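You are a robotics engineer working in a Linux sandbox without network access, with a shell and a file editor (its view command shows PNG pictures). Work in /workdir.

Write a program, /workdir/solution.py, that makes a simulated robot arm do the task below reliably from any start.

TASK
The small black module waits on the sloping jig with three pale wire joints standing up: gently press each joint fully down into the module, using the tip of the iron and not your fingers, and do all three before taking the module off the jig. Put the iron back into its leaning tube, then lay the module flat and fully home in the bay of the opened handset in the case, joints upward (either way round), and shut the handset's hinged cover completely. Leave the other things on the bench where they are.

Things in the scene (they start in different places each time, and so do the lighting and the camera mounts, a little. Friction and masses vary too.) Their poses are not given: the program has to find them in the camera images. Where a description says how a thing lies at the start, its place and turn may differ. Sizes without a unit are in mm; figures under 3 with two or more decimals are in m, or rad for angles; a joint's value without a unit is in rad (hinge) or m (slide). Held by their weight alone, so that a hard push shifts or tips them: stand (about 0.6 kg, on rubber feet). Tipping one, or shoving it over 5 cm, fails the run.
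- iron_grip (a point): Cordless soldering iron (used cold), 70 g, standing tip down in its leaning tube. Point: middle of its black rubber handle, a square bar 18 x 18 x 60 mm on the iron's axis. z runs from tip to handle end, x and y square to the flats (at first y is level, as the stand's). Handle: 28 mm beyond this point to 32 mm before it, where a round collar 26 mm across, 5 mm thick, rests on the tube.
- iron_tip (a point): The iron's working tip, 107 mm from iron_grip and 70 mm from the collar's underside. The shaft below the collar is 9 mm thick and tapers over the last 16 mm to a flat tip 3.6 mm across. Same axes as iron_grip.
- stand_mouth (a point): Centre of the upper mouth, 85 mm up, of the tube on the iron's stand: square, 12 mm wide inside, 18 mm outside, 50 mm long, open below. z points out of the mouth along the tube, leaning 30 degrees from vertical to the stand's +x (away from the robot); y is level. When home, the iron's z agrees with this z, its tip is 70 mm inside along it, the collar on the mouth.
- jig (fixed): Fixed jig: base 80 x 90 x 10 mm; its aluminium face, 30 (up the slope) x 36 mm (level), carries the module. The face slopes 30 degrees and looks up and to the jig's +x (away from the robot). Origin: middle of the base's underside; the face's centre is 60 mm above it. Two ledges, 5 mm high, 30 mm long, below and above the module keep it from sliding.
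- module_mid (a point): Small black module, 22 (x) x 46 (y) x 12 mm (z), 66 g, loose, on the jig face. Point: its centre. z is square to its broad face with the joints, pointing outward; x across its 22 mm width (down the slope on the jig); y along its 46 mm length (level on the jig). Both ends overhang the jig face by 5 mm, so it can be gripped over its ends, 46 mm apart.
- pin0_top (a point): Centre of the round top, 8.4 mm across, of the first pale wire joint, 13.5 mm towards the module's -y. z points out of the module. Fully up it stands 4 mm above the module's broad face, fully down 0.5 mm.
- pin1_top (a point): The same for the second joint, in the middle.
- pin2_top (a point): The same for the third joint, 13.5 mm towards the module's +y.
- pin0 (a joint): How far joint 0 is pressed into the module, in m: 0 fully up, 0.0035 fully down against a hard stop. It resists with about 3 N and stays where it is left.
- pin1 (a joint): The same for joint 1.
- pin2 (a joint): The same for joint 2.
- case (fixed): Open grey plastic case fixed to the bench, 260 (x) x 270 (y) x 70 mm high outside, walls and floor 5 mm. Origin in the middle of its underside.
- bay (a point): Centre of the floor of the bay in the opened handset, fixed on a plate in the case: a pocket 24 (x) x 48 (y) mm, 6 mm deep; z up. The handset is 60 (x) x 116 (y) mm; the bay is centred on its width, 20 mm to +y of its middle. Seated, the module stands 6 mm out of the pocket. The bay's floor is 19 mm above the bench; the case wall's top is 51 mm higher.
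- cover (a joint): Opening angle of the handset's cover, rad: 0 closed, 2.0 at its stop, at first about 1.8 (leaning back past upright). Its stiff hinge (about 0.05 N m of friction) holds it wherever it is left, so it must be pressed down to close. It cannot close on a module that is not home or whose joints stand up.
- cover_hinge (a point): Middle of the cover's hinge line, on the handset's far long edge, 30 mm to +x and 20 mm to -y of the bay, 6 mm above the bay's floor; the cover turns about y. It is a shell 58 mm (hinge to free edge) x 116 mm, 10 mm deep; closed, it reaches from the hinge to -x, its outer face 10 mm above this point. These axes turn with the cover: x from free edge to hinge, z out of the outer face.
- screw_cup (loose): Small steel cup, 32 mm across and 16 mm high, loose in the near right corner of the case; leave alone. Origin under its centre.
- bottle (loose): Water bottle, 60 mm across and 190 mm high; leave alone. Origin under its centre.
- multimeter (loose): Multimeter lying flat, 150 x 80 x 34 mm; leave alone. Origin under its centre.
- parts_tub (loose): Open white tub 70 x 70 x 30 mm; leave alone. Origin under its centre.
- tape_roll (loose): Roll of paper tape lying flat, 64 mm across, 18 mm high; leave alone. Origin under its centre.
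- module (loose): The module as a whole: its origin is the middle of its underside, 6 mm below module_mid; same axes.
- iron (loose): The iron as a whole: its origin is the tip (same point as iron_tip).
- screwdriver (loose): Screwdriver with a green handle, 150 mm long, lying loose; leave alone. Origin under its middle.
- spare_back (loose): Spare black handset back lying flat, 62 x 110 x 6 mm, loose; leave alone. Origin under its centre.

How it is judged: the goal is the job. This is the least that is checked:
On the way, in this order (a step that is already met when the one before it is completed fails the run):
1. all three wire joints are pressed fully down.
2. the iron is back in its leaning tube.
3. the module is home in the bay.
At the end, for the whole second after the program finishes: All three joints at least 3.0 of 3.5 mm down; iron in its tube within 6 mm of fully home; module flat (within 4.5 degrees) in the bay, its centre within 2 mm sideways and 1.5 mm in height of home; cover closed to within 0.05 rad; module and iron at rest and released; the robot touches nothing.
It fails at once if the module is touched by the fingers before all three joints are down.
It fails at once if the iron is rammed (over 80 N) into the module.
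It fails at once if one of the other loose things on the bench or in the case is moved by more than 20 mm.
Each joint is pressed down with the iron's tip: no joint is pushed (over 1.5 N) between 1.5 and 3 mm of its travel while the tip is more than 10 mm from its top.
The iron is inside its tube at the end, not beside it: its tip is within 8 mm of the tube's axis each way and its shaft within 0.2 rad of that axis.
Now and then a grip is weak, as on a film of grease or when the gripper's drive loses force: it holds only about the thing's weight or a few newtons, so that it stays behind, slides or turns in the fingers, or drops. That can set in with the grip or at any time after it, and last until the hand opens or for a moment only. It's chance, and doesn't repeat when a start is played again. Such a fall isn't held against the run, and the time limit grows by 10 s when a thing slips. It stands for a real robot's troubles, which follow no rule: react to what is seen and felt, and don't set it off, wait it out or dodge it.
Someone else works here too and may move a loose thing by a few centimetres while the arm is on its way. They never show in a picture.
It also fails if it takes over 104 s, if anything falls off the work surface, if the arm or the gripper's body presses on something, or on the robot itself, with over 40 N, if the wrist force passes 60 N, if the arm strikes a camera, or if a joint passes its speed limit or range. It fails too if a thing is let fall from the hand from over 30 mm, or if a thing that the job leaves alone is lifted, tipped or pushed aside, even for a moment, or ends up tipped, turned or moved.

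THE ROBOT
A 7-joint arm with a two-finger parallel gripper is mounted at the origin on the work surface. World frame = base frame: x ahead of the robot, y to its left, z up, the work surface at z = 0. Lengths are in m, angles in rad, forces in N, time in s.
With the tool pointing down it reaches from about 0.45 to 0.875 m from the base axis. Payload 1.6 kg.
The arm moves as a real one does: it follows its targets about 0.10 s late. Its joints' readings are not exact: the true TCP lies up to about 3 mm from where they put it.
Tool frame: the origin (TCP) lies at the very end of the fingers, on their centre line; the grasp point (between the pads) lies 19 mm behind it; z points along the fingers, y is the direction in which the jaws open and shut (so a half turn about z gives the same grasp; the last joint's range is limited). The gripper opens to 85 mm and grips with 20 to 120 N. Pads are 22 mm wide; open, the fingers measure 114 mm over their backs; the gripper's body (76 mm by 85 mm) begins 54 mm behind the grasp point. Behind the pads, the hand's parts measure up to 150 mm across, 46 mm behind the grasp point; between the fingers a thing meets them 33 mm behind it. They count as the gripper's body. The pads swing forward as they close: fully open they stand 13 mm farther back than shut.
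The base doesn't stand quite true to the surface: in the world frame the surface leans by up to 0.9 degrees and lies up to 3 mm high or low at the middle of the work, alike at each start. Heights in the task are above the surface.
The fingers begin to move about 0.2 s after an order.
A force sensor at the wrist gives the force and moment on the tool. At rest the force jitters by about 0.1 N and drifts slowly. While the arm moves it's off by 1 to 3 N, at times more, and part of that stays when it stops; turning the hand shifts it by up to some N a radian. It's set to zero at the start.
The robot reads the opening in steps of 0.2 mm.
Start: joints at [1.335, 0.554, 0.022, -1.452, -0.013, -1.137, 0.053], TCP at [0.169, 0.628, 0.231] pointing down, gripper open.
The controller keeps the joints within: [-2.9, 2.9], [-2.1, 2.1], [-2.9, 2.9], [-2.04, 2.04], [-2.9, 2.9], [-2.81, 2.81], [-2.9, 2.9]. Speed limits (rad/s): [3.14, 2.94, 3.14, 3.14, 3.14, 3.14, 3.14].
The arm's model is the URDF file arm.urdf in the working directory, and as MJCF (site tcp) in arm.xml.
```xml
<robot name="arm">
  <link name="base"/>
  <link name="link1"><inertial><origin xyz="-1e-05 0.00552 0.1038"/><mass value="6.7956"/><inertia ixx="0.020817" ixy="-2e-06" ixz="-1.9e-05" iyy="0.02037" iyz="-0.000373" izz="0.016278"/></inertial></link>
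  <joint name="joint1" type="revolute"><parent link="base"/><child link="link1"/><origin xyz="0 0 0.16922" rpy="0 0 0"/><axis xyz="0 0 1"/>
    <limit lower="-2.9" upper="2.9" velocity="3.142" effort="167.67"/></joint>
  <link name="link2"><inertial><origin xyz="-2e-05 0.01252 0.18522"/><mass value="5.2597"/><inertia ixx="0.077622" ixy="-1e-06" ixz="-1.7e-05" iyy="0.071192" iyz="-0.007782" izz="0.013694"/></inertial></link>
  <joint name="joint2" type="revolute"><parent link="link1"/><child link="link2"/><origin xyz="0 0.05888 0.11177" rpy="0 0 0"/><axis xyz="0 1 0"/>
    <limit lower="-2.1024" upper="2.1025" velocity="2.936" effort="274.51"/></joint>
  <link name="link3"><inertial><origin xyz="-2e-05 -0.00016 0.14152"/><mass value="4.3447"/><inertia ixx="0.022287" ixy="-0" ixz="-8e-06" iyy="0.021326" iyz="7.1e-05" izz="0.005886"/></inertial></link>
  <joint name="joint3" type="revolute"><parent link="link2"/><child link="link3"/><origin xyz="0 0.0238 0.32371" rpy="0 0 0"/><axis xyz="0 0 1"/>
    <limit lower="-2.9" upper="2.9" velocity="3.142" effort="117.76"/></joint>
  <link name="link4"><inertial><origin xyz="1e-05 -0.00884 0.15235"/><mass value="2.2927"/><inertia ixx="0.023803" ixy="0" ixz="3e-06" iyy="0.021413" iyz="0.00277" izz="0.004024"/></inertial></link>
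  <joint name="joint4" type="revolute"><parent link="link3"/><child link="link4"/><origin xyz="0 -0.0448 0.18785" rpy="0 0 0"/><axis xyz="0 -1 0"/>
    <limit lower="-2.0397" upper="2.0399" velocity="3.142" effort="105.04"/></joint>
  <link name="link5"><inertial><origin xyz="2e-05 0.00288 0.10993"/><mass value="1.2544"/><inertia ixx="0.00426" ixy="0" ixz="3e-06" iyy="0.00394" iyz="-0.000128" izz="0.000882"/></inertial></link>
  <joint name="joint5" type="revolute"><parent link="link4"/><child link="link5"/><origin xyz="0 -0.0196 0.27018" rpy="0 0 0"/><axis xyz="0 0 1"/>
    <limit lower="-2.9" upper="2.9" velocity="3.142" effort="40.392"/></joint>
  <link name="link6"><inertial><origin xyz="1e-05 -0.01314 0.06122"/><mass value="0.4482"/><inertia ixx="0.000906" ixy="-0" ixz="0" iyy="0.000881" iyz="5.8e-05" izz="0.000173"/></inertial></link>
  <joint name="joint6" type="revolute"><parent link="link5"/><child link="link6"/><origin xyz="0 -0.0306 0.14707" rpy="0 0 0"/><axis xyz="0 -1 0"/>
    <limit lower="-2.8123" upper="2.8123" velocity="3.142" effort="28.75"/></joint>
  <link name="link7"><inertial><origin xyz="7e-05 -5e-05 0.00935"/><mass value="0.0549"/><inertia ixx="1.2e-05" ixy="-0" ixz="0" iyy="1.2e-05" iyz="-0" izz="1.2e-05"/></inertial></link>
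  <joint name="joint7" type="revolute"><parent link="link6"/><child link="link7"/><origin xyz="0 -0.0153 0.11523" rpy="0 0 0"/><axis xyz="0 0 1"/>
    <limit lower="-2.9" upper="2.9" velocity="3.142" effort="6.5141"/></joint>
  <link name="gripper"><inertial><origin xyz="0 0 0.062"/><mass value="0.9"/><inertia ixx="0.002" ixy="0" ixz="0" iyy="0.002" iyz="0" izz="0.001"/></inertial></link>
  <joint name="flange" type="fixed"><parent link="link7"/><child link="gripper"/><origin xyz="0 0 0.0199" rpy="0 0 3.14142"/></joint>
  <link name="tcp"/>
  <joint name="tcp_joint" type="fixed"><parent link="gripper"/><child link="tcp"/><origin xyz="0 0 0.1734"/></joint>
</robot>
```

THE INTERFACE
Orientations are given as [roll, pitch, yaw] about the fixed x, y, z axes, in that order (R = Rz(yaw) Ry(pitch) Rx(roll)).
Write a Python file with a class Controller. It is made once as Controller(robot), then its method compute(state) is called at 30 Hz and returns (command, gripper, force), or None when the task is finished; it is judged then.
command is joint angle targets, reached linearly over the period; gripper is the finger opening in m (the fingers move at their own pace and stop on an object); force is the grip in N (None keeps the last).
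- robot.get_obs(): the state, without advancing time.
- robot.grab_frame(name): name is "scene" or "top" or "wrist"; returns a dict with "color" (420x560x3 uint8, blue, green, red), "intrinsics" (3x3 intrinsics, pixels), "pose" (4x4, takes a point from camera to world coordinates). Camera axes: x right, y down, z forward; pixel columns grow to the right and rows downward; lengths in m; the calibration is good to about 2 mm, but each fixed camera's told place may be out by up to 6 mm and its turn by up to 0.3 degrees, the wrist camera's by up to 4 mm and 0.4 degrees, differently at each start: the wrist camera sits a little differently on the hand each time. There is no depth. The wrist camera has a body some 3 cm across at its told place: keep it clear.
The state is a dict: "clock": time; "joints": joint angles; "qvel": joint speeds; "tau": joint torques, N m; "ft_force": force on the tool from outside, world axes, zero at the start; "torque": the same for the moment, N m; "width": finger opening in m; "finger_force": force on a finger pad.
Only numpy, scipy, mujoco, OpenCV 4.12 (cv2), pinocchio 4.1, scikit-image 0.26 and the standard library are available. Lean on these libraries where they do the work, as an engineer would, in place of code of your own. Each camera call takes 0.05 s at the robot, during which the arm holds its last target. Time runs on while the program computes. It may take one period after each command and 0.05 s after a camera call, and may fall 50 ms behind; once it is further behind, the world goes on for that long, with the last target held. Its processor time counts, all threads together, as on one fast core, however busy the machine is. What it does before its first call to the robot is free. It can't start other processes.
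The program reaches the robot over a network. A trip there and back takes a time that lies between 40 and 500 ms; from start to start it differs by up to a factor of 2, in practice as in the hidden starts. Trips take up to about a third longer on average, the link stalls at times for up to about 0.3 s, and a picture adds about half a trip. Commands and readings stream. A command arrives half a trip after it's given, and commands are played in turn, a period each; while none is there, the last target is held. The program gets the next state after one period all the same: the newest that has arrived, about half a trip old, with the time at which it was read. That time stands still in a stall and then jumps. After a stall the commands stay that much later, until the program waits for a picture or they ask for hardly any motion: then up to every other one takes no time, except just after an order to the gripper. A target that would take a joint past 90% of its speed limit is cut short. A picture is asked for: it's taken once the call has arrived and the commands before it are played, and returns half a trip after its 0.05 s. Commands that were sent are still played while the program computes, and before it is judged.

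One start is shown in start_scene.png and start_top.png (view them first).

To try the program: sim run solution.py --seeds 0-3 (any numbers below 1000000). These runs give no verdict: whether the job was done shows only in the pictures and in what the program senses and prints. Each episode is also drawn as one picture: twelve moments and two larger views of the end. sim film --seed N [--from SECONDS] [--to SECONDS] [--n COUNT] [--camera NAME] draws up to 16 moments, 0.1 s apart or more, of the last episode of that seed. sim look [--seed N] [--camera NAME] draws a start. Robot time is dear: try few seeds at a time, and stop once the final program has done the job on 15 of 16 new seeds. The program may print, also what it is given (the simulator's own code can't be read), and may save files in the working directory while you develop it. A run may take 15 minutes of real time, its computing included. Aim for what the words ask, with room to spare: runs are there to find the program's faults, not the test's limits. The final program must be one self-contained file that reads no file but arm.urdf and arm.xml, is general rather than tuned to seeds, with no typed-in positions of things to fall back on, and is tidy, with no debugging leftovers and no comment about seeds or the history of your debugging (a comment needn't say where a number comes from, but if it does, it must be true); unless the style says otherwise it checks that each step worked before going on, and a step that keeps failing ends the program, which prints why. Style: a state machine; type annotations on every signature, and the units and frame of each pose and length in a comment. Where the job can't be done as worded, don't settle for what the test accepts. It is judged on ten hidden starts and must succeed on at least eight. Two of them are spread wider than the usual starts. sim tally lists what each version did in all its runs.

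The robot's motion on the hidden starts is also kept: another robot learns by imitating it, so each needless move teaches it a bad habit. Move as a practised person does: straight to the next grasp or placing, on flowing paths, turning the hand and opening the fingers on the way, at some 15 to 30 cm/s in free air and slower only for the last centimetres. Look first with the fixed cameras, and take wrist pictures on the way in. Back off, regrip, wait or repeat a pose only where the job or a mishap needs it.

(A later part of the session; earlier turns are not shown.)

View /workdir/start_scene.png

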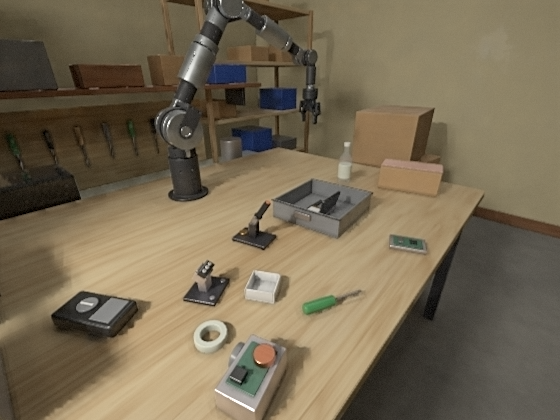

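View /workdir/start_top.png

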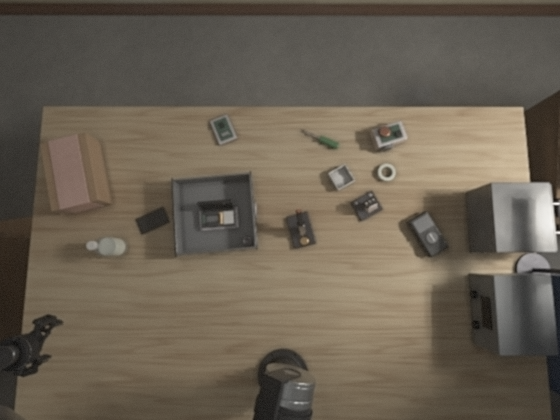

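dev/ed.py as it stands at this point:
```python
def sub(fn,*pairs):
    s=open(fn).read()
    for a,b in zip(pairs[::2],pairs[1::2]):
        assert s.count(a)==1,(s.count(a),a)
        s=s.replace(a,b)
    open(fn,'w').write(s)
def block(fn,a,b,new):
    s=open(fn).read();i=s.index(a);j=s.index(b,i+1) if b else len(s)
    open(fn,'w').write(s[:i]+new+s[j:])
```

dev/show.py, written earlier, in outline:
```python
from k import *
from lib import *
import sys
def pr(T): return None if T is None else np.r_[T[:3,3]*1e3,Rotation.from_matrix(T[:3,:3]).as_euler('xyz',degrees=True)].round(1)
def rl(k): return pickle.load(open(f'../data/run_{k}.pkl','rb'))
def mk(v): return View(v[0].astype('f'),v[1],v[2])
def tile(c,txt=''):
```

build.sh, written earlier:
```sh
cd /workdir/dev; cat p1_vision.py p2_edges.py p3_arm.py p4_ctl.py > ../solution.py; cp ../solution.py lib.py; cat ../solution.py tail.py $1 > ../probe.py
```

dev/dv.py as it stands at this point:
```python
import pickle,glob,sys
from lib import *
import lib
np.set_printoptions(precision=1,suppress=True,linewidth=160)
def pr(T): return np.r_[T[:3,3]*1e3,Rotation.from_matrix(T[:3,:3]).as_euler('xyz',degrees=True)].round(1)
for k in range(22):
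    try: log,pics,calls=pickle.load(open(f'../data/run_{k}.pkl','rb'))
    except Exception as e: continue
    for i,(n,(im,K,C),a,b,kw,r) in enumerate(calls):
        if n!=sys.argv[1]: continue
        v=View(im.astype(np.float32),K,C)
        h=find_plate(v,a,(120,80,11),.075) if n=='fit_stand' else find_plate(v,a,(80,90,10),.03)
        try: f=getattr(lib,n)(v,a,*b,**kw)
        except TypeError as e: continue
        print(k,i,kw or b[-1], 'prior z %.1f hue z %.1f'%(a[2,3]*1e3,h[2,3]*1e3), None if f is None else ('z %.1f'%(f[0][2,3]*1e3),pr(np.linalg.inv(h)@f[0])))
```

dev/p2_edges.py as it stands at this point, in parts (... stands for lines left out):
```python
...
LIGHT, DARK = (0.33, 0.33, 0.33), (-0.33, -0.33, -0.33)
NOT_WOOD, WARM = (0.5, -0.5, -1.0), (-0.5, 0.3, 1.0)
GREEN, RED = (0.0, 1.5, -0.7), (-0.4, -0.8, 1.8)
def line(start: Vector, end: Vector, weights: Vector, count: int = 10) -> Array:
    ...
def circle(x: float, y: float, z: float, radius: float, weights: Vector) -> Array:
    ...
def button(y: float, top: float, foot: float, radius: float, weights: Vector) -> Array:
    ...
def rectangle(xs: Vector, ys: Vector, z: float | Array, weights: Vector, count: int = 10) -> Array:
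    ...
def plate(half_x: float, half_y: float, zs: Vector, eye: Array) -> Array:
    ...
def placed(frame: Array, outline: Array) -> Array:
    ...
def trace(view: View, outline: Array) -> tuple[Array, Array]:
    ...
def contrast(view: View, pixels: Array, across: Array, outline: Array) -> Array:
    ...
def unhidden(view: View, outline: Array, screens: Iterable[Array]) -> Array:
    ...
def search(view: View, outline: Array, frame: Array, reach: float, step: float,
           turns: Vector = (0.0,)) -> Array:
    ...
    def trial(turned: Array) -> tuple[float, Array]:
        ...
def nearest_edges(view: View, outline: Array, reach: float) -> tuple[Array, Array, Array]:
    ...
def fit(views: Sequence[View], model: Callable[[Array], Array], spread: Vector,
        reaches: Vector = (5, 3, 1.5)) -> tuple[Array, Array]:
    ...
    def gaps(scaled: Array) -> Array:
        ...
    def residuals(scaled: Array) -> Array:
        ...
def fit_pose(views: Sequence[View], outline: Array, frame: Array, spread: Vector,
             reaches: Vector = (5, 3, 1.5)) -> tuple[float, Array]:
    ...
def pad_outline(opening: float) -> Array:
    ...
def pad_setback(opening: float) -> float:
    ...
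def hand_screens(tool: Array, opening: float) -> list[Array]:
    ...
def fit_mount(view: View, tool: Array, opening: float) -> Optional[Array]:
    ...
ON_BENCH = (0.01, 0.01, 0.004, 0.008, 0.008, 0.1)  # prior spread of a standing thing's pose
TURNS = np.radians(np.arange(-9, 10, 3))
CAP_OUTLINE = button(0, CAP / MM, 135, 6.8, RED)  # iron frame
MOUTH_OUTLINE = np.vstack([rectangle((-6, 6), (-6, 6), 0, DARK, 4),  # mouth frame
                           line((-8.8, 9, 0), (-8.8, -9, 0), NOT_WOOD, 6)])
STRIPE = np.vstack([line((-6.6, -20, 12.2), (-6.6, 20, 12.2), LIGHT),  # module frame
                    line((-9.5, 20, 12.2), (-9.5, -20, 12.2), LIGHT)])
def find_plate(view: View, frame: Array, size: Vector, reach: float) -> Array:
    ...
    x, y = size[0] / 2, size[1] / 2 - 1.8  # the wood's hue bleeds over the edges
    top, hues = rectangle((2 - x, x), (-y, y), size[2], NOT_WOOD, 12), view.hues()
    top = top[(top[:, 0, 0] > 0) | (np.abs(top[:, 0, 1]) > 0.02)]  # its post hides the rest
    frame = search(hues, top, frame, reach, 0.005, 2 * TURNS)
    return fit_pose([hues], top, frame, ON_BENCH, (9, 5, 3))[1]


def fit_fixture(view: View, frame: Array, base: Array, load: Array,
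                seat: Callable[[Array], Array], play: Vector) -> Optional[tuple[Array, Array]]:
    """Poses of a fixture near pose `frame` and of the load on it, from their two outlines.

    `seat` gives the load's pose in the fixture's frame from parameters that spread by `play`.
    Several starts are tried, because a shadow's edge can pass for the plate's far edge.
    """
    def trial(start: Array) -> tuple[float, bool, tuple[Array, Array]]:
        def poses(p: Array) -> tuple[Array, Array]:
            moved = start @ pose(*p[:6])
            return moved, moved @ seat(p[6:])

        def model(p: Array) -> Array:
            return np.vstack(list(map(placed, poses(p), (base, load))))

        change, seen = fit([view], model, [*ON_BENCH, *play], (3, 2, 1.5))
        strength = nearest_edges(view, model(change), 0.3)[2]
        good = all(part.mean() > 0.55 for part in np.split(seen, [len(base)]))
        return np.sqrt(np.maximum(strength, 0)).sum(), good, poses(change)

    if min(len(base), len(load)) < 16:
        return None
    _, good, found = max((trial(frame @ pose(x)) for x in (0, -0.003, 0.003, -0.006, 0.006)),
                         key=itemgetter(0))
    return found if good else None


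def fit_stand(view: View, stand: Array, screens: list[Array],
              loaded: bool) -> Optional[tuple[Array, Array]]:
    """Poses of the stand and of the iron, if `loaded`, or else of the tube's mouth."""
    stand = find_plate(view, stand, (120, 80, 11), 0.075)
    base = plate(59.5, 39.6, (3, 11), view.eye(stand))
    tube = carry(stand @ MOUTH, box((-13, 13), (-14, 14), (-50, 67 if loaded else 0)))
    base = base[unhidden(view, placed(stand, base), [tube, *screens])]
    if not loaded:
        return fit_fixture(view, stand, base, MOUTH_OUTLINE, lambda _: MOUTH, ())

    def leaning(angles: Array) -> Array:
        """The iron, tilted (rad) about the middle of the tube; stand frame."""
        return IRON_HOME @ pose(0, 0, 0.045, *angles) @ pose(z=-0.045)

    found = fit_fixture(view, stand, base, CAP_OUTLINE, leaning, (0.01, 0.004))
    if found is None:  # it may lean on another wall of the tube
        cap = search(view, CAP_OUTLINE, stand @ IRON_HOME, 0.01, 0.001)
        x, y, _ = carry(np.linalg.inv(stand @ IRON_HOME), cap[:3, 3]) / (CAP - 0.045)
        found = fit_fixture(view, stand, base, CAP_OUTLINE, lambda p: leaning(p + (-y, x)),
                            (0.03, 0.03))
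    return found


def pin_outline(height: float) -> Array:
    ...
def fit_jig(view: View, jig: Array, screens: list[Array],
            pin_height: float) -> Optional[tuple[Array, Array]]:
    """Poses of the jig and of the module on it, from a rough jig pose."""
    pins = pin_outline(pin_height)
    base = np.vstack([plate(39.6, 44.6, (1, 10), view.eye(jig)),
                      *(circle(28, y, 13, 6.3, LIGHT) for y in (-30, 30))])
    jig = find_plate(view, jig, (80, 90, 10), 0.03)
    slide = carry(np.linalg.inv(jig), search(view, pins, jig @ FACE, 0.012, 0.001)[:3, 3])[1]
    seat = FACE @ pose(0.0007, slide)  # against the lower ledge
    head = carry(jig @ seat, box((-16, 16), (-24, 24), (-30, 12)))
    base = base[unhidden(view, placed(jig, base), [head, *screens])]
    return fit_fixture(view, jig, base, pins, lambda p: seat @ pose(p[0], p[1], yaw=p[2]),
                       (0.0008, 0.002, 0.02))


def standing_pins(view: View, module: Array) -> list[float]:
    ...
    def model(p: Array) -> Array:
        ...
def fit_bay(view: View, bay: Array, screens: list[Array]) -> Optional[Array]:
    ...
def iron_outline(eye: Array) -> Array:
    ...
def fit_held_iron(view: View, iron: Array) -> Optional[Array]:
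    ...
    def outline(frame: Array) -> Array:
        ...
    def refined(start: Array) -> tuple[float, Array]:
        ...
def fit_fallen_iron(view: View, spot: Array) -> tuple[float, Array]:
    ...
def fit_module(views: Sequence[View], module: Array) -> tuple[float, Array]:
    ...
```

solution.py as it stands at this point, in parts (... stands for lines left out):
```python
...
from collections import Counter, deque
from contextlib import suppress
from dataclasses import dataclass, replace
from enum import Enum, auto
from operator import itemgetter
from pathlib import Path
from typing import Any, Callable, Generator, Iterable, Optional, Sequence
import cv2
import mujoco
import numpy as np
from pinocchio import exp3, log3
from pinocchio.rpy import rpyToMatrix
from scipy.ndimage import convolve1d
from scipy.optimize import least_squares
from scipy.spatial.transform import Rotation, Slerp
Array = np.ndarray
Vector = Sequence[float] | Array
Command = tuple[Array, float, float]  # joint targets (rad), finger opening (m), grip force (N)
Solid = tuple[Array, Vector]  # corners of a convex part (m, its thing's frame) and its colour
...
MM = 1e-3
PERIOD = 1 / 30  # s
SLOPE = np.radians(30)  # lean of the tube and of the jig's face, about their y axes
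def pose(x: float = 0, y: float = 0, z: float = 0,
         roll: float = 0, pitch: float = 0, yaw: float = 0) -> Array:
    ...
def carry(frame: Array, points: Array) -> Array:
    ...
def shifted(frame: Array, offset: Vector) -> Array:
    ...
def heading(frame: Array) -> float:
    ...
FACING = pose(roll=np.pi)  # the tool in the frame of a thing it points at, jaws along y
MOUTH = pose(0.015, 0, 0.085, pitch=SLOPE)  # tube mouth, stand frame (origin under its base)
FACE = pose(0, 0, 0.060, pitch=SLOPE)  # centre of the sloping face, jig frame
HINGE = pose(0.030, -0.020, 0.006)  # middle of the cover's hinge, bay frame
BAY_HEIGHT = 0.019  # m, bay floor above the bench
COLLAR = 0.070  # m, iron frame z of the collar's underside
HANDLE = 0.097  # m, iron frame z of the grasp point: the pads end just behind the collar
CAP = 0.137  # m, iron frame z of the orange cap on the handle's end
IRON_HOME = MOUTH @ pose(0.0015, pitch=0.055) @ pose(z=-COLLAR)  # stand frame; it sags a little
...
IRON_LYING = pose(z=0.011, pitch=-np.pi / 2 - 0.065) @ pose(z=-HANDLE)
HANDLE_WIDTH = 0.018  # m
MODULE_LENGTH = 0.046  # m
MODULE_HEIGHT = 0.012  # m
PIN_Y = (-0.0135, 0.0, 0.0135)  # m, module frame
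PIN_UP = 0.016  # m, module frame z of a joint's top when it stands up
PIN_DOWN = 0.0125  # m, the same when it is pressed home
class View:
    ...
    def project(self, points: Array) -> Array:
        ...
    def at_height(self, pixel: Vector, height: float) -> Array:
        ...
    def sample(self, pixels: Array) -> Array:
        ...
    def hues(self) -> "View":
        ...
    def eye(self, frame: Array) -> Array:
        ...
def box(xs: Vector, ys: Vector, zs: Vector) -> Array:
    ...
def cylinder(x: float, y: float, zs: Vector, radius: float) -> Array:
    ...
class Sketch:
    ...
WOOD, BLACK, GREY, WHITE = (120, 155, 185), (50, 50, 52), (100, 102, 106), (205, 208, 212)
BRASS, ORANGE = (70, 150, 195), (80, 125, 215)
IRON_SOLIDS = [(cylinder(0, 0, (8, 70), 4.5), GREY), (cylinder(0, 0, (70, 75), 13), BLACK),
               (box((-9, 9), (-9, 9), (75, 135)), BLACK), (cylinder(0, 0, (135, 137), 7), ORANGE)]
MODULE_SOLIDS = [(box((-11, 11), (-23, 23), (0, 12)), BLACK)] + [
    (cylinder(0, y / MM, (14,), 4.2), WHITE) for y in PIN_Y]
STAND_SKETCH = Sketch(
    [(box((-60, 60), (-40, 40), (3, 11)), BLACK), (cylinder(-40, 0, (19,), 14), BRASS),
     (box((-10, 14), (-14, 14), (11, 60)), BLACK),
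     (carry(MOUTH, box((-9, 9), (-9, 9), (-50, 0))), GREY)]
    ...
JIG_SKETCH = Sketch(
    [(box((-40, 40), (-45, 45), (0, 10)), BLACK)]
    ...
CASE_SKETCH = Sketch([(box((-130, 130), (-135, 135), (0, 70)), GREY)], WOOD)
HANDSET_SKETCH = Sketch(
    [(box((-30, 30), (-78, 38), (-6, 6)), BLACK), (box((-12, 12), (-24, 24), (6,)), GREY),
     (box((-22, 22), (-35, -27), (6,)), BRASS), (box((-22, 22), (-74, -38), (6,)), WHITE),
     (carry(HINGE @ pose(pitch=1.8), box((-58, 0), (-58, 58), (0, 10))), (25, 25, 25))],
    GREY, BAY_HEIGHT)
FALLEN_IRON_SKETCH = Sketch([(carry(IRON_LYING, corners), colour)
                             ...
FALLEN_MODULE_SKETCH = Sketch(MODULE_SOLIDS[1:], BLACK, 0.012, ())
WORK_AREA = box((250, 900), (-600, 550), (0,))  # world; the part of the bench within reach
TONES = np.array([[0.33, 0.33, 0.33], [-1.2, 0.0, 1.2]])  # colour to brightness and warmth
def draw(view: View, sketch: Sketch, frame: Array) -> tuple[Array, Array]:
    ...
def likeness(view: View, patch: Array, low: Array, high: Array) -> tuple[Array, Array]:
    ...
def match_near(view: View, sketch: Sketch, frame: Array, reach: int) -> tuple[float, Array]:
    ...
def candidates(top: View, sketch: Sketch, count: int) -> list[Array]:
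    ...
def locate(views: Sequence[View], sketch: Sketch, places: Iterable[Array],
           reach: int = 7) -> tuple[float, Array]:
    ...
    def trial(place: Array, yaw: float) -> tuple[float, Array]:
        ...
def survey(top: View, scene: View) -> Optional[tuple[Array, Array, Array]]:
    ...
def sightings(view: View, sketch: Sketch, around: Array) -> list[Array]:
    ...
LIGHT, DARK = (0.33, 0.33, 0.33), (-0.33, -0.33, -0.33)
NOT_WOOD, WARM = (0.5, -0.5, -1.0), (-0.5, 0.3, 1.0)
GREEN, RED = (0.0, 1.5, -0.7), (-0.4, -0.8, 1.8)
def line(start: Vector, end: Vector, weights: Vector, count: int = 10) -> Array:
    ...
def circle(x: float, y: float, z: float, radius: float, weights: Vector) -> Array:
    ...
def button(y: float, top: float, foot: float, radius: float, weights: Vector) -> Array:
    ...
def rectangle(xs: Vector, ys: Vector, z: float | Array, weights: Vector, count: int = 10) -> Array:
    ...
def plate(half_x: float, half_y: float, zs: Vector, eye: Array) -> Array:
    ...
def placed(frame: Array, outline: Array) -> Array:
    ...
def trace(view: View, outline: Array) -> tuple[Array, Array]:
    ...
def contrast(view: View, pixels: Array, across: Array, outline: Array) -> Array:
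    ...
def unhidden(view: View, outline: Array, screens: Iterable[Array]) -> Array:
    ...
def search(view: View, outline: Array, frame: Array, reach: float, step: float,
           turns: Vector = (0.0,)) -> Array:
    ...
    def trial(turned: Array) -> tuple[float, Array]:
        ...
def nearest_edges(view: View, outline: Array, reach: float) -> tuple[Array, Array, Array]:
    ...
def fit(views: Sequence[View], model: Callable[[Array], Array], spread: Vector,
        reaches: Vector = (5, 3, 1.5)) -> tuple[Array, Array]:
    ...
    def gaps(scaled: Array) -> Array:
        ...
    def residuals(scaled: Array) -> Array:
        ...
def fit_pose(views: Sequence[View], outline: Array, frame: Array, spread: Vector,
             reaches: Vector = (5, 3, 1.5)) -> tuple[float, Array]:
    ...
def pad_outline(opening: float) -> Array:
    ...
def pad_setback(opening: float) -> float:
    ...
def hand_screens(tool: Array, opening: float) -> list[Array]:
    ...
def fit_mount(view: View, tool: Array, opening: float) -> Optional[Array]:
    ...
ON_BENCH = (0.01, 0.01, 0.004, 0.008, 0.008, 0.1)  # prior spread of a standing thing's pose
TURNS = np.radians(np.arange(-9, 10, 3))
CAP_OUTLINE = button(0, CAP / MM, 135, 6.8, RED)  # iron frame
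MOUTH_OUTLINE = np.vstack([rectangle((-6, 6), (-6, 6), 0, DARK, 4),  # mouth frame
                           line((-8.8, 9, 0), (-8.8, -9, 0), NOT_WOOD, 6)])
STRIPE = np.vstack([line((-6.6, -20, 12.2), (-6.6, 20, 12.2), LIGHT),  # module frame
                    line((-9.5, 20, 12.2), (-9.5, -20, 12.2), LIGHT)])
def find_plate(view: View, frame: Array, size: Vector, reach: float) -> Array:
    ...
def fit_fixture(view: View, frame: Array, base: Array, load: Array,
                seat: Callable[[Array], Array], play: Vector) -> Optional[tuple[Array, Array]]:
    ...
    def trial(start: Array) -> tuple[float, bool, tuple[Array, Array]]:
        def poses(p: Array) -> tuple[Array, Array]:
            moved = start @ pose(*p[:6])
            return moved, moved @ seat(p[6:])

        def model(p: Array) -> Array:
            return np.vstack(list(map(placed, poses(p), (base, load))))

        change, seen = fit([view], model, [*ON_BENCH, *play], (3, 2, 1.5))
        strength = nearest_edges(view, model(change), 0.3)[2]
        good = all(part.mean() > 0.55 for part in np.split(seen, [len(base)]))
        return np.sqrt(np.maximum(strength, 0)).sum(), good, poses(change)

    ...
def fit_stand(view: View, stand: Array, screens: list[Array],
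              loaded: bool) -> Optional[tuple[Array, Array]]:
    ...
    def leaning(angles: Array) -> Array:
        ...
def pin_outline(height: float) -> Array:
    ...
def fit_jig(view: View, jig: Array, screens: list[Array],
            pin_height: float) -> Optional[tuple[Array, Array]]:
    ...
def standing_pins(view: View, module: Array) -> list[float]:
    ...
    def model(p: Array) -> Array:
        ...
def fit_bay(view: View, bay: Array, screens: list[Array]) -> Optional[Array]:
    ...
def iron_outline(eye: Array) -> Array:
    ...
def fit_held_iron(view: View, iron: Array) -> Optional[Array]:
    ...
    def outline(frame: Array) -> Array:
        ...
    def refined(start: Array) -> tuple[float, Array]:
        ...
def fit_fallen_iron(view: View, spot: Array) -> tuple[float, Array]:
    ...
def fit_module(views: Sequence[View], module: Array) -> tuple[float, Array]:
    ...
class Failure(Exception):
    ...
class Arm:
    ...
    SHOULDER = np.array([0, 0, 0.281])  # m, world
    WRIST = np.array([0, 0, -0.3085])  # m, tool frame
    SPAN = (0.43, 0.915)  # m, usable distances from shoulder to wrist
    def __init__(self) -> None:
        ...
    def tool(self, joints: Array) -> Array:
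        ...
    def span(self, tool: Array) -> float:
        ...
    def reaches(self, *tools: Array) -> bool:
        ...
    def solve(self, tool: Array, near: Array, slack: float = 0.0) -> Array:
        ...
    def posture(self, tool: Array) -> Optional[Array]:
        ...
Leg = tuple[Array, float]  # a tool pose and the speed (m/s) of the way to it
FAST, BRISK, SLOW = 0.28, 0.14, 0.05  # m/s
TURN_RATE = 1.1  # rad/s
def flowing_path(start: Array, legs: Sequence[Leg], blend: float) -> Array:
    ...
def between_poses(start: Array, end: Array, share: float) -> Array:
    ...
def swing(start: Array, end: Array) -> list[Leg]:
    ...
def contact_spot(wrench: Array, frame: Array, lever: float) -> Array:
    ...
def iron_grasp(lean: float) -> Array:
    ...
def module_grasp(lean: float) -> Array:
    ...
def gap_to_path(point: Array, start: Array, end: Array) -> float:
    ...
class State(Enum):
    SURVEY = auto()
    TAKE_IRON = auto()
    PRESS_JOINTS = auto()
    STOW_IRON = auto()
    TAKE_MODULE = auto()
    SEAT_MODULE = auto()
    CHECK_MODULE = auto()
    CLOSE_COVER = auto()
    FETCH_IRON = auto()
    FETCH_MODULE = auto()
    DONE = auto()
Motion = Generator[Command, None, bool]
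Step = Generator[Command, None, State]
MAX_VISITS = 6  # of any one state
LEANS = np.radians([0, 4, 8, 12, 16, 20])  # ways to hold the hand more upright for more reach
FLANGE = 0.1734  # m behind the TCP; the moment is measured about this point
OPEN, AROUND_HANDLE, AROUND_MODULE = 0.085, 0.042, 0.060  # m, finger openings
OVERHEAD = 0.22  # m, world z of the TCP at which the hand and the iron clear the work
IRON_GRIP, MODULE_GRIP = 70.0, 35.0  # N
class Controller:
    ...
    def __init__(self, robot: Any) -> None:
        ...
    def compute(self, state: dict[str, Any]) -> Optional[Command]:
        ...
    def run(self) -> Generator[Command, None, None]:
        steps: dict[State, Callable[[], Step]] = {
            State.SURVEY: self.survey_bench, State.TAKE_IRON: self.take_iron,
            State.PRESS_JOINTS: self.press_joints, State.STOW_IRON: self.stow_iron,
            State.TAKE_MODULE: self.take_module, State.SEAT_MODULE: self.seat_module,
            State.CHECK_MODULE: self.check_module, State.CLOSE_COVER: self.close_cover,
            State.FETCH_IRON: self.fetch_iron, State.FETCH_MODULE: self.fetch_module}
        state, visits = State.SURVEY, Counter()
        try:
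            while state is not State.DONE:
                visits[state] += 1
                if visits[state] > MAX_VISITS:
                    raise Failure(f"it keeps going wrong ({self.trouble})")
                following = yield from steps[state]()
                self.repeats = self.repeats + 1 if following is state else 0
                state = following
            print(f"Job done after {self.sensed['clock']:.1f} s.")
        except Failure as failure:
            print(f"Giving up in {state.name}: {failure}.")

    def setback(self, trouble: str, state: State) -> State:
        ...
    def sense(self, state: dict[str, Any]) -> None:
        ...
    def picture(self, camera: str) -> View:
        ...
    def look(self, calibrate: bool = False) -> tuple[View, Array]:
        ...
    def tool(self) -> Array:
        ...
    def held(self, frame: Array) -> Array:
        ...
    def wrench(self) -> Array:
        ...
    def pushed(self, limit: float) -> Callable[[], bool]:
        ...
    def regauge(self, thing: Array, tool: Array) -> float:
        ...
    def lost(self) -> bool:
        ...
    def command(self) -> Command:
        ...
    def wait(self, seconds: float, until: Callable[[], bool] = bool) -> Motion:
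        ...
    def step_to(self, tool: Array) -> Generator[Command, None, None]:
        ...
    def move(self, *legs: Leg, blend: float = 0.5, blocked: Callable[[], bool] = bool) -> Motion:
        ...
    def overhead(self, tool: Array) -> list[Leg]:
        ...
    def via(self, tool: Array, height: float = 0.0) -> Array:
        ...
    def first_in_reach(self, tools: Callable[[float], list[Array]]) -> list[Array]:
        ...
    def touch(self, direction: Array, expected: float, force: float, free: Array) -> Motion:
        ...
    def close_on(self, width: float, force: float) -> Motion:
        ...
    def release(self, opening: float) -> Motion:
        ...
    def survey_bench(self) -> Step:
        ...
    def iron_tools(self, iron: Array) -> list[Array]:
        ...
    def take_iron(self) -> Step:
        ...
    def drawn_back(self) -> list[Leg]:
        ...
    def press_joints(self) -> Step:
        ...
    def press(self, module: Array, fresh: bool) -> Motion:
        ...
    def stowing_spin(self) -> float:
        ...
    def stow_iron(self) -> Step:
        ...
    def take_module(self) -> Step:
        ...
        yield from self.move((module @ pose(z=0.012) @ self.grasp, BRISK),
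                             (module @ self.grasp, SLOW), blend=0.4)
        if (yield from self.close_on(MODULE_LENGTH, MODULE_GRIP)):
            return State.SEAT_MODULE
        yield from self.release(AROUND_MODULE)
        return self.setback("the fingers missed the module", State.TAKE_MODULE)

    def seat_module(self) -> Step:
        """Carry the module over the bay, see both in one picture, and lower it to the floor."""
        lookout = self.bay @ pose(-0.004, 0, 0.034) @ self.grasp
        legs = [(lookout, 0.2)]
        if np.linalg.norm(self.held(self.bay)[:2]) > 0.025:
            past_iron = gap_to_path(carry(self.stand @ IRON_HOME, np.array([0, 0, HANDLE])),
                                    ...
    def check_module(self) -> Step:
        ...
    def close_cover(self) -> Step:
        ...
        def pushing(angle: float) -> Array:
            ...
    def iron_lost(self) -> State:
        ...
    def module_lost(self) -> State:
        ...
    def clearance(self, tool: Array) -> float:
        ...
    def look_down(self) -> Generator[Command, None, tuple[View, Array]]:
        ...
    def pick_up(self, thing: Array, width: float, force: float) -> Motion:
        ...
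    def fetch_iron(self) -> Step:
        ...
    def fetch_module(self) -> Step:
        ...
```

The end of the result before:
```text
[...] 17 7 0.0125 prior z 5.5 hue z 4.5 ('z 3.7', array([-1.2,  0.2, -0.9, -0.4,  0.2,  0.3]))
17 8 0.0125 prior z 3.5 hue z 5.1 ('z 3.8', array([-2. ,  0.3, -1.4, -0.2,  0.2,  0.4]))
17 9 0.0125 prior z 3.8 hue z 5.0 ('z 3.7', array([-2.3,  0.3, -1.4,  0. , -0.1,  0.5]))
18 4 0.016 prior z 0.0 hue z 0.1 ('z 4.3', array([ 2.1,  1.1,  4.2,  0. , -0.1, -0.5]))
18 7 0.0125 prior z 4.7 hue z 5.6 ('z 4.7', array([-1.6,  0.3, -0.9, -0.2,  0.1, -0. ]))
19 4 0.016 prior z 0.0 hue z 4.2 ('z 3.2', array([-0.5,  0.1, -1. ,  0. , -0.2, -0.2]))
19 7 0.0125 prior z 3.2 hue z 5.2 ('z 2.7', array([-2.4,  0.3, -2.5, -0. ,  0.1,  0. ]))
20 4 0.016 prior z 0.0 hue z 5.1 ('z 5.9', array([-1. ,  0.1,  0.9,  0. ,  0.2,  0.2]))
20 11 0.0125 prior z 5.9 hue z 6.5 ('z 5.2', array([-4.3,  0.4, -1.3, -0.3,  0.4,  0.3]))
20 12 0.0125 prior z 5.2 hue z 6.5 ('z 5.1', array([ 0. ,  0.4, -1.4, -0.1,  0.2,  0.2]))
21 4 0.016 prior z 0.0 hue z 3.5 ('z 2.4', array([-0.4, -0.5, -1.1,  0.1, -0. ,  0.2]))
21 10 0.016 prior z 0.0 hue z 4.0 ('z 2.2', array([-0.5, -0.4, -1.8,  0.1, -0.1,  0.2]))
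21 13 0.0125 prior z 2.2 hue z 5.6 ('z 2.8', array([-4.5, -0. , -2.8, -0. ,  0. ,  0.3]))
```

```bash
cd /workdir/dev && export OMP_NUM_THREADS=1 OPENBLAS_NUM_THREADS=1; sed 's|^        return np.sqrt(np.maximum(strength, 0)).sum(), good, poses(change)|        print("  ",round(np.sqrt(np.maximum(strength, 0)).sum()),good,[round(p.mean(),2) for p in np.split(seen,[len(base)])],len(base),(poses(change)[0][:3,3]*1e3).round(1),(poses(change)[1][:3,3]*1e3).round(1))\n&|' lib.py > lib2.py; cat > dv2.py <<'E'
import pickle,sys
from lib2 import *
for s in sys.argv[1:]:
    k,i=map(int,s.split('.'));n,(im,K,C),a,b,kw,r=pickle.load(open(f'../data/run_{k}.pkl','rb'))[2][i]
    print(s,(a[:3,3]*1e3).round(1),((a@MOUTH)[:3,3]*1e3).round(1));globals()[n](View(im.astype('f'),K,C),a,*b,**kw)
E
python dv2.py 20.6 20.8 3.6 8.2 12.49
```

```text
20.6 [ 441.  -213.5    6. ] [ 456.7 -213.7   90.8]
   577 True [np.float64(0.95), np.float64(0.91)] 57 [ 450.1 -212.7   15.5] [ 465.8 -215.1  100.3]
   563 True [np.float64(0.91), np.float64(0.91)] 57 [ 441.2 -213.1    6.3] [ 456.7 -213.5   91.2]
   578 True [np.float64(0.88), np.float64(0.91)] 57 [ 454.8 -213.4   19.9] [ 470.4 -215.8  104.8]
   563 True [np.float64(0.91), np.float64(0.91)] 57 [ 441.1 -213.1    6.3] [ 456.7 -213.5   91.2]
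   537 True [np.float64(0.91), np.float64(0.59)] 57 [ 452.4 -213.    16.3] [ 470.1 -215.5  100.8]
20.8 [ 454.8 -213.4   19.9] [ 470.4 -215.8  104.8]
   558 True [np.float64(0.94), np.float64(1.0)] 54 [ 442.7 -213.6    7.3] [ 458.3 -214.2   92.2]
   558 True [np.float64(0.94), np.float64(1.0)] 54 [ 442.8 -213.6    7.4] [ 458.4 -214.1   92.3]
   541 True [np.float64(0.94), np.float64(0.91)] 54 [ 457.9 -214.2   22.6] [ 473.7 -217.2  107.4]
   552 True [np.float64(0.83), np.float64(0.91)] 54 [ 443.3 -213.4    8.1] [ 458.7 -214.2   93. ]
   537 True [np.float64(0.93), np.float64(0.91)] 54 [ 457.8 -214.3   22.5] [ 473.6 -217.2  107.3]
3.6 [ 449.7 -380.1    4.9] [ 464.6 -378.3   89.9]
   695 True [np.float64(0.96), np.float64(1.0)] 57 [ 451.  -380.1    9.9] [ 466.5 -378.2   94.8]
   699 True [np.float64(0.96), np.float64(0.95)] 57 [ 450.6 -380.1    9.5] [ 466.1 -378.2   94.4]
   693 True [np.float64(0.98), np.float64(0.95)] 57 [ 451.1 -380.1   10. ] [ 466.6 -378.2   94.8]
   575 True [np.float64(0.82), np.float64(0.82)] 57 [ 432.8 -379.2   -8.1] [ 448.  -378.1   76.8]
   697 True [np.float64(0.96), np.float64(0.77)] 57 [ 450.9 -380.     9.5] [ 466.4 -378.2   94.4]
8.2 [ 425.8 -378.6    0. ] [ 440.7 -380.7   85. ]
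   517 True [np.float64(1.0), np.float64(0.88)] 54 [ 416.5 -379.7    6.3] [ 395.1 -376.9   32. ]
   517 True [np.float64(1.0), np.float64(0.88)] 54 [ 416.5 -379.7    6.3] [ 395.  -376.9   32. ]
   517 True [np.float64(1.0), np.float64(0.88)] 54 [ 416.6 -379.7    6.3] [ 395.1 -376.9   32.1]
   518 True [np.float64(1.0), np.float64(0.88)] 54 [ 416.4 -379.7    6.2] [ 395.  -376.9   32. ]
   516 True [np.float64(1.0), np.float64(0.94)] 54 [ 416.5 -379.7    6.2] [ 395.  -376.9   32. ]
12.49 [ 507.2 -309.6    5. ] [ 522.7 -311.7   89.9]
   412 True [np.float64(0.86), np.float64(1.0)] 35 [ 505.7 -313.4    4.8] [ 521.5 -315.5   89.6]
   412 True [np.float64(0.8), np.float64(1.0)] 35 [ 505.3 -313.6    4.3] [ 521.  -315.9   89.2]
   235 False [np.float64(0.43), np.float64(0.55)] 35 [ 508.3 -317.3    1.5] [ 522.3 -320.1   86.6]
   411 True [np.float64(0.83), np.float64(1.0)] 35 [ 504.3 -314.5    3.4] [ 520.1 -316.9   88.2]
   190 False [np.float64(0.51), np.float64(0.27)] 35 [ 506.1 -324.4   -7.5] [ 521.3 -327.1   77.4]
```

```bash
cd /workdir/dev && export OMP_NUM_THREADS=1 OPENBLAS_NUM_THREADS=1; cat > e1.py <<'E'
from ed import *
sub('p2_edges.py',
'''def fit_fixture(view: View, frame: Array, base: Array, load: Array,
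''','''def fit_fixture(view: View, frame: Array, bench: float, base: Array, load: Array,
''',
'''    Several starts are tried, because a shadow's edge can pass for the plate's far edge.
''','''    Several starts are tried, because a shadow's edge can pass for the plate's; such a fit
    shows by standing well off the `bench` (m, world z).
''',
'''        return np.sqrt(np.maximum(strength, 0)).sum(), good, poses(change)
''','''        afloat = max(0.0, abs(poses(change)[0][2, 3] - bench) / MM - 6)  # mm
        return np.sqrt(np.maximum(strength, 0)).sum() - 4 * afloat ** 2, good, poses(change)
''',
'''    stand = find_plate(view, stand, (120, 80, 11), 0.075)
''','''    bench = stand[2, 3]
    stand = find_plate(view, stand, (120, 80, 11), 0.075)
''',
'fit_fixture(view, stand, base, MOUTH_OUTLINE','fit_fixture(view, stand, bench, base, MOUTH_OUTLINE',
'fit_fixture(view, stand, base, CAP_OUTLINE, leaning','fit_fixture(view, stand, bench, base, CAP_OUTLINE, leaning',
'''fit_fixture(view, stand, base, CAP_OUTLINE, lambda p: leaning(p + (-y, x)),
                            (0.03, 0.03))''','''fit_fixture(view, stand, bench, base, CAP_OUTLINE,
                            lambda p: leaning(p + (-y, x)), (0.03, 0.03))''',
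'''    pins = pin_outline(pin_height)
''','''    pins, bench = pin_outline(pin_height), jig[2, 3]
''',
'''fit_fixture(view, jig, base, pins, lambda p: seat @ pose(p[0], p[1], yaw=p[2]),
                       (0.0008, 0.002, 0.02))''','''fit_fixture(view, jig, bench, base, pins,
                       lambda p: seat @ pose(p[0], p[1], yaw=p[2]), (0.0008, 0.002, 0.02))''')
E
python e1.py; sh build.sh; python reg.py fit_stand; python reg.py fit_jig; cat dry.py; cat peaks.py; python -c "
from show import *
trace_(21,'seat_module',3)" | tail -90
```

```text
fit_stand 64 median spread 0.11 time 0.11 [('12.32', 8, 0.0), ('12.34', 8, 0.0), ('15.16', 8, 0.0), ('15.18', 8, 0.0), ('20.2', 1, 0.2)]
fit_jig 48 median spread 0.09 time 0.10 []
import lib,io,contextlib,sys
from lib import *
from multiprocessing import Pool
def one(seed):
    rg=np.random.default_rng(seed);U=rg.uniform
    while 1:
        st=pose(U(.36,.70),U(-.45,0),.004,yaw=U(-.4,.4));jg=pose(U(.38,.70),U(-.45,-.03),.004,yaw=U(-.6,.6));by=pose(U(.43,.68),U(.03,.33),.019,yaw=U(-.3,.3))
        if np.linalg.norm((st-jg)[:2,3])>.14 and by[1,3]-max(st[1,3],jg[1,3])>.22 and max(np.hypot(*st[:2,3]),np.hypot(*jg[:2,3]))<.77:break
    lib.survey=lambda *a:(st,jg,by);lib.fit_stand=lambda *a,**k:(st,st@IRON_HOME);lib.fit_jig=lambda *a:(jg,jg@FACE);lib.fit_bay=lambda *a:by
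    lib.fit_held_iron=lambda v,i:i;lib.fit_module=lambda v,m:(1,m);lib.standing_pins=lambda *a:[]
    S=dict(clock=0,joints=np.array([1.335,.554,.022,-1.452,-.013,-1.137,.053]),ft_force=np.zeros(3),torque=np.zeros(3),width=.085,finger_force=100)
    class R: get_obs=lambda s:S
    class C(Controller):
        def picture(s,c):pass
        def look(s,calibrate=0):return None,s.target
        def press(s,m,fresh): return (yield from s.move((shifted(s.target,-m[:3,2]*(s.held(m)[2]-PIN_DOWN)),.01)))
        def touch(s,d,e,*a): return (yield from s.move((shifted(s.target,d*e),.01)))
        def close_on(s,w,f): s.opening=w;yield s.command();return True
    c=C(R());Q=[];o=io.StringIO();cl=(9,'');tipc=9
    B=np.array([(0,0,-110,48),(0,50,-65,25),(0,-50,-65,25),(0,0,-160,45),(0,0,-240,55),(69,24,-143,21),(0,35,-15,18),(0,-35,-15,18),(0,0,0,12)])*MM
    ax=carry(st@IRON_HOME,np.array([(0,0,z) for z in np.linspace(.02,.13,12)]))
    with contextlib.redirect_stdout(o):
        while (cmd:=c.compute(S)) is not None:
            S=dict(S,joints=cmd[0],width=cmd[1],clock=S['clock']+1/30);Q.append(cmd[0]);w=c.commands.gi_yieldfrom.gi_code.co_name
            P=carry(c.target,B[:,:3]);rel=carry(np.linalg.inv(st@IRON_HOME),c.target[:3,3])
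            if abs(rel[1])>.006 or abs(rel[0])>.05:
                d=(np.linalg.norm(P[:,None]-(ax[:6] if w in('press_joints','stow_iron') else ax),axis=2)-B[:,3:]).min()-.012;cl=min(cl,(d,w))
    Q=np.array(Q);return seed,o.getvalue().strip(),cl,np.abs(np.diff(Q,axis=0)).max()*30,np.abs(np.diff(Q,2,axis=0)).max()*900,np.abs(np.diff(Q,2,axis=0)).max(1).argmax()/30,np.abs(Q[0]-[1.335,.554,.022,-1.452,-.013,-1.137,.053]).max(),np.round([*st[:2,3],heading(st),*jg[:2,3],heading(jg),*by[:2,3]],2)
O=Pool(4).map(one,range(300))
for o in O:
    if 'done' not in o[1] or o[2][0]<.003: print(o[0],o[1],round(o[2][0],3),o[2][1],o[-1])
print(np.percentile([o[3] for o in O],[50,90,100]),np.percentile([o[4] for o in O],[50,90,100]),O[0][6])
from show import *
for k in sys.argv[1:]:
    P={}
    for w,st,c in rl(k)[0]: w=w.split('/')[0];P[w]=max(P.get(w,(0,0)),(round(float(np.linalg.norm(st['ft_force']))),round(st['clock'],1)))
    print(k,P)
move/step_to 36.40 [-0.  -0.  -0.1] [ 0.   0.1 -0.4] [1.1 0.6 3. ] 44.7 37
move/step_to 36.50 [-0.  -0.  -0.9] [ 0.   0.1 -0.4] [1.1 0.6 3.3] 44.7 37
move/step_to 36.60 [-0.1  0.  -3.2] [ 0.   0.1 -0.4] [1.1 0.6 3.3] 44.7 37
move/step_to 36.69 [-0.9  0.  -8. ] [ 0.   0.1 -0.4] [1.  0.7 3.6] 44.7 37
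move/step_to 36.80 [ -4.2   0.  -16.7] [-0.   0.1 -0.5] [ 3.7  1.  13. ] 44.7 36
move/step_to 36.90 [-10.7  -0.8 -28.6] [-0.4  0.1 -2.5] [ 3.7  1.3 13.2] 44.7 36
move/step_to 36.98 [-20.4  -5.5 -39.3] [-1.2  0.1 -6.5] [ 3.6  1.  13.6] 44.7 36
move/step_to 37.10 [-32.2 -17.2 -43.7] [ -5.3   0.3 -17.3] [ 3.5  1.4 12.6] 44.7 36
move/step_to 37.20 [-45.2 -35.8 -40.9] [-11.9  -0.8 -29.9] [ 3.8  1.9 12.2] 44.7 36
move/step_to 37.30 [-58.7 -58.1 -33.9] [-21.8  -6.6 -40.4] [ 4.   1.4 12. ] 44.7 36
move/step_to 37.40 [-72.4 -81.3 -26.1] [-33.6 -19.4 -43.7] [ 5.7  1.8 12.2] 44.7 36
move/step_to 37.49 [ -86.  -104.4  -18.3] [-45.8 -36.9 -41.1] [ 5.   0.3 12.1] 44.7 36
move/step_to 37.59 [ -99.7 -127.6  -10.4] [-59.8 -59.5 -34.9] [ 3.7  0.6 11.9] 44.7 36
move/step_to 37.70 [-113.4 -150.7   -2.6] [-74.9 -84.9 -27. ] [ 2.7  0.9 13. ] 44.7 36
move/step_to 37.80 [-126.9 -173.8    5.2] [ -88.6 -108.2  -19.2] [ 4.3  0.6 12.2] 44.7 36
move/step_to 37.88 [-138.4 -195.    13.8] [-100.  -127.9  -12.7] [ 3.6  2.1 13.3] 44.7 36
move/step_to 37.98 [-144.1 -210.9   24.4] [-113.8 -152.7   -5. ] [ 3.2  1.8 13.6] 44.7 36
move/step_to 38.10 [-141.9 -219.5   37.7] [-129.4 -179.1    3.9] [ 2.2 -0.  11.9] 44.7 36
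move/step_to 38.20 [-133.8 -222.5   52.6] [-140.3 -199.4   12.5] [ 2.6  1.  12.4] 44.7 36
move/step_to 38.29 [-125.2 -223.    65.5] [-145.1 -213.8   21.8] [ 2.9  0.6 10.8] 44.7 36
move/step_to 38.39 [-119.7 -223.2   73.5] [-142.7 -222.9   35.3] [ 2.4  0.5 12. ] 44.7 36
move/step_to 38.50 [-117.5 -223.3   76.7] [-133.9 -225.9   52.4] [ 3.4  0.1 12.8] 44.7 36
move/step_to 38.59 [-117.1 -223.3   77.2] [-126.7 -225.3   65.5] [ 3.9  0.9 13.4] 44.7 36
move/step_to 39.04 [-116.9 -223.3   77.5] [-117.6 -224.    76.2] [ 3.3  0.8 12.1] 44.7 36
move/step_to 39.14 [-114.7 -223.    79.8] [-117.5 -223.8   76.4] [ 3.4  0.6 12.2] 44.7 36
move/step_to 39.24 [-109.8 -222.3   84.9] [-117.3 -223.6   76.8] [ 3.7  0.6 12.1] 44.7 36
move/step_to 39.33 [-104.4 -221.5   90.6] [-116.8 -223.7   77.4] [ 3.3  0.3 12. ] 44.7 36
move/step_to 39.44 [-100.4 -220.9   94.8] [-113.4 -223.    80.1] [ 3.4  0.6 12.1] 44.7 36
move/step_to 39.49 [ -99.3 -220.7   96.1] [-111.  -222.5   82.7] [ 3.5  0.4 11.8] 44.7 36
ouch/step_to 39.63 [ -99.2 -220.7   96.1] [-103.6 -221.2   91.9] [ 4.1  0.5 13.2] 44.7 36
ouch/step_to 39.74 [ -98.8 -220.7   96.8] [-101.4 -220.2   95.3] [ 3.7  1.1 12.5] 44.7 36
ouch/step_to 39.83 [ -98.5 -220.7   97.3] [-100.3 -220.5   95. ] [ 3.7  0.8 12.1] 44.7 36
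ouch/step_to 39.94 [ -98.  -220.8   98.2] [ -99.3 -220.7   95.7] [ 3.4  0.8 12.4] 44.7 36
ouch/step_to 40.02 [ -97.7 -220.8   98.7] [ -99.1 -220.9   96.2] [ 3.4  1.  12.3] 44.7 36
ouch/step_to 40.13 [ -97.2 -220.8   99.5] [ -98.7 -221.1   97.1] [ 3.6  0.9 12.2] 44.7 36
ouch/step_to 40.23 [ -96.7 -220.8  100.5] [ -98.2 -221.2   98.1] [ 3.6  0.8 12.3] 44.7 36
ouch/step_to 40.33 [ -96.3 -220.8  101.1] [ -97.7 -220.7   98.7] [ 3.6  1.1 12.1] 44.7 36
module/touch 40.42 [ -97.4 -220.7   99.3] [ -97.5 -220.7   98.8] [-8.9 -0.5 -0.4] 44.7 38
module/touch 40.54 [ -97.4 -220.7   99.3] [ -97.3 -220.7   98.9] [-18.9  -0.5 -11.8] 44.9 40
module/touch 40.64 [ -97.4 -220.7   99.3] [ -97.3 -220.7   99. ] [-19.5  -0.8 -12.2] 44.9 40
module/touch 40.74 [ -97.4 -220.7   99.3] [ -97.1 -220.6   98.5] [-4.3  0.1  4.6] 44.7 37
move/step_to 40.83 [ -97.4 -220.8   99.2] [ -96.9 -220.5   98.5] [ 2.6  0.6 12.3] 46.2 1
move/step_to 40.94 [ -97.9 -220.8   98.4] [ -96.5 -220.8   98.4] [ 3.3  0.7 11.9] 59.8 0
move/step_to 41.04 [ -99.6 -220.7   95.5] [ -96.7 -220.9   98.7] [ 2.9  0.9 11.8] 60.0 0
move/step_to 41.14 [-102.4 -220.7   90.6] [ -97.  -220.8   99. ] [ 3.4  0.8 11.8] 60.0 0
move/step_to 41.23 [-105.2 -220.7   85.7] [ -97.2 -220.6   99.1] [ 3.4  0.8 11.9] 60.0 0
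move/step_to 41.33 [-106.8 -220.7   82.8] [ -98.7 -220.7   97.3] [ 3.3  0.7 11.9] 60.0 0
move/step_to 41.44 [-107.3 -220.7   82. ] [-101.6 -220.9   92.4] [ 3.2  1.1 12.1] 60.0 0
move/step_to 41.54 [-107.3 -220.7   81.9] [-104.5 -221.1   86.5] [ 3.4  0.8 11.8] 60.0 0
e/touch/wait 41.63 [-107.3 -220.7   81.9] [-106.4 -221.3   82.6] [ 2.9  0.8 11.3] 60.0 0
e/touch/wait 41.73 [-107.3 -220.7   81.9] [-107.2 -221.1   81.2] [ 3.1  0.7 11.7] 60.0 0
e/touch/wait 41.83 [-107.3 -220.7   81.9] [-107.4 -220.9   81.4] [ 3.2  0.8 11.7] 60.0 0
e/touch/wait 41.94 [-107.3 -220.7   81.9] [-107.4 -220.8   81.4] [ 3.4  0.7 11.9] 60.0 0
e/touch/wait 42.04 [-107.3 -220.7   81.9] [-107.4 -220.7   81.6] [ 3.5  0.6 11.9] 46.8 0
e/touch/wait 42.14 [-107.3 -220.7   81.9] [-107.4 -220.7   81.8] [ 3.4  0.6 12. ] 31.8 0
e/touch/wait 42.24 [-107.3 -220.7   81.9] [-107.4 -220.6   81.9] [ 3.3  0.6 11.9] 16.7 0
e/touch/wait 42.34 [-107.3 -220.7   81.9] [-107.3 -220.6   81.9] [ 3.4  0.7 11.7] 1.7 0
e/touch/wait 42.43 [-107.3 -220.7   81.9] [-107.3 -220.6   81.9] [ 3.3  0.7 11.7] 0.0 0
e/touch/wait 42.53 [-107.3 -220.7   81.9] [-107.4 -220.6   81.9] [ 3.3  0.7 11.8] 0.0 0
move/step_to 50.27 [ -96.6 -219.8   99. ] [ -96.4 -219.8   98.8] [-0.8  0.8  7.2] 44.9 37
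move/step_to 50.38 [ -97.2 -219.8   98.2] [ -96.4 -219.8   98.7] [0.3 0.5 8.1] 44.9 37
move/step_to 50.48 [-100.1 -219.9   94.6] [ -96.4 -219.8   98.7] [0.3 0.4 8.1] 44.9 37
move/step_to 50.58 [-105.4 -220.    88. ] [ -96.4 -219.7   98.7] [0.3 0.4 8. ] 44.9 37
move/step_to 50.65 [-111.1 -220.1   80.9] [ -96.4 -219.8   98.7] [0.4 0.3 7.9] 44.9 37
move/step_to 50.77 [-114.5 -220.2   76.6] [ -97.  -219.3   97.6] [ 4.1  0.3 12.8] 44.9 37
move/step_to 50.88 [-115.4 -220.2   75.5] [-100.7 -218.8   93.5] [ 3.9  1.1 13. ] 44.9 37
move/step_to 50.98 [-115.4 -220.2   75.4] [-106.6 -219.6   86.1] [ 4.   0.9 12.5] 44.9 37
move/step_to 51.51 [-114.  -220.1   76.7] [-115.5 -220.5   75.4] [ 3.9  0.8 12.3] 44.9 37
move/step_to 51.59 [-109.5 -219.7   80.8] [-115.5 -220.3   75.4] [ 3.6  0.6 12.2] 44.9 37
move/step_to 51.71 [-103.6 -219.3   86. ] [-115.4 -220.1   75.7] [ 3.5  0.4 12.2] 44.9 37
move/step_to 51.81 [ -98.  -218.9   91. ] [-113.8 -219.6   77.6] [ 2.8  0.6 12. ] 44.9 37
move/step_to 51.91 [ -95.  -218.6   93.6] [-109.2 -219.3   82.2] [ 3.6  0.9 12.6] 44.9 37
move/step_to 52.01 [ -94.6 -218.6   94. ] [-102.9 -218.8   87.8] [ 4.8  1.1 12.3] 44.9 37
ouch/step_to 52.11 [ -94.5 -218.6   94.2] [ -97.6 -218.1   92.8] [ 4.2  1.2 12.7] 44.9 37
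ouch/step_to 52.20 [ -93.9 -218.6   95.2] [ -95.2 -217.8   94.9] [ 4.   0.5 12.7] 44.9 37
ouch/step_to 52.31 [ -93.3 -218.6   96.3] [ -94.6 -218.    94.9] [ 3.6  0.7 12.2] 44.9 37
ouch/step_to 52.40 [ -92.8 -218.6   97.1] [ -94.3 -218.3   94.7] [ 3.4  0.9 12.2] 44.9 37
ouch/step_to 52.50 [ -92.6 -218.6   97.4] [ -93.9 -219.    94.9] [ 3.6  0.9 12. ] 44.9 37
ouch/step_to 52.61 [ -92.  -218.6   98.5] [ -93.2 -218.8   96.1] [ 3.4  1.  12.3] 44.9 37
ouch/step_to 52.71 [ -91.4 -218.6   99.5] [ -92.8 -218.5   97.1] [ 3.6  0.9 12.3] 44.9 37
ouch/step_to 52.81 [ -91.1 -218.7  100.1] [ -92.4 -218.6   97.6] [ 3.6  1.  12.2] 44.9 37
ouch/step_to 52.91 [ -90.6 -218.7  100.9] [ -91.9 -218.7   98.5] [ 3.4  1.  12.1] 44.9 37
ouch/step_to 53.01 [ -90.6 -218.7  101. ] [ -91.4 -218.6   99.6] [ 3.8  1.  12.1] 44.9 37
release/wait 53.09 [ -90.9 -218.7  100.5] [ -91.1 -218.6  100.1] [-5.2  0.6  2.7] 44.9 44
release/wait 53.19 [ -90.9 -218.7  100.5] [ -91.1 -218.6  100.1] [-10.4  -0.3  -1.7] 44.9 48
release/wait 53.31 [ -90.9 -218.7  100.5] [ -91.1 -218.6  100.1] [-9.8  0.3 -1.1] 44.9 47
release/wait 53.41 [ -90.9 -218.7  100.5] [ -91.1 -218.6  100.1] [-9.1  0.3 -0.9] 44.9 47
```

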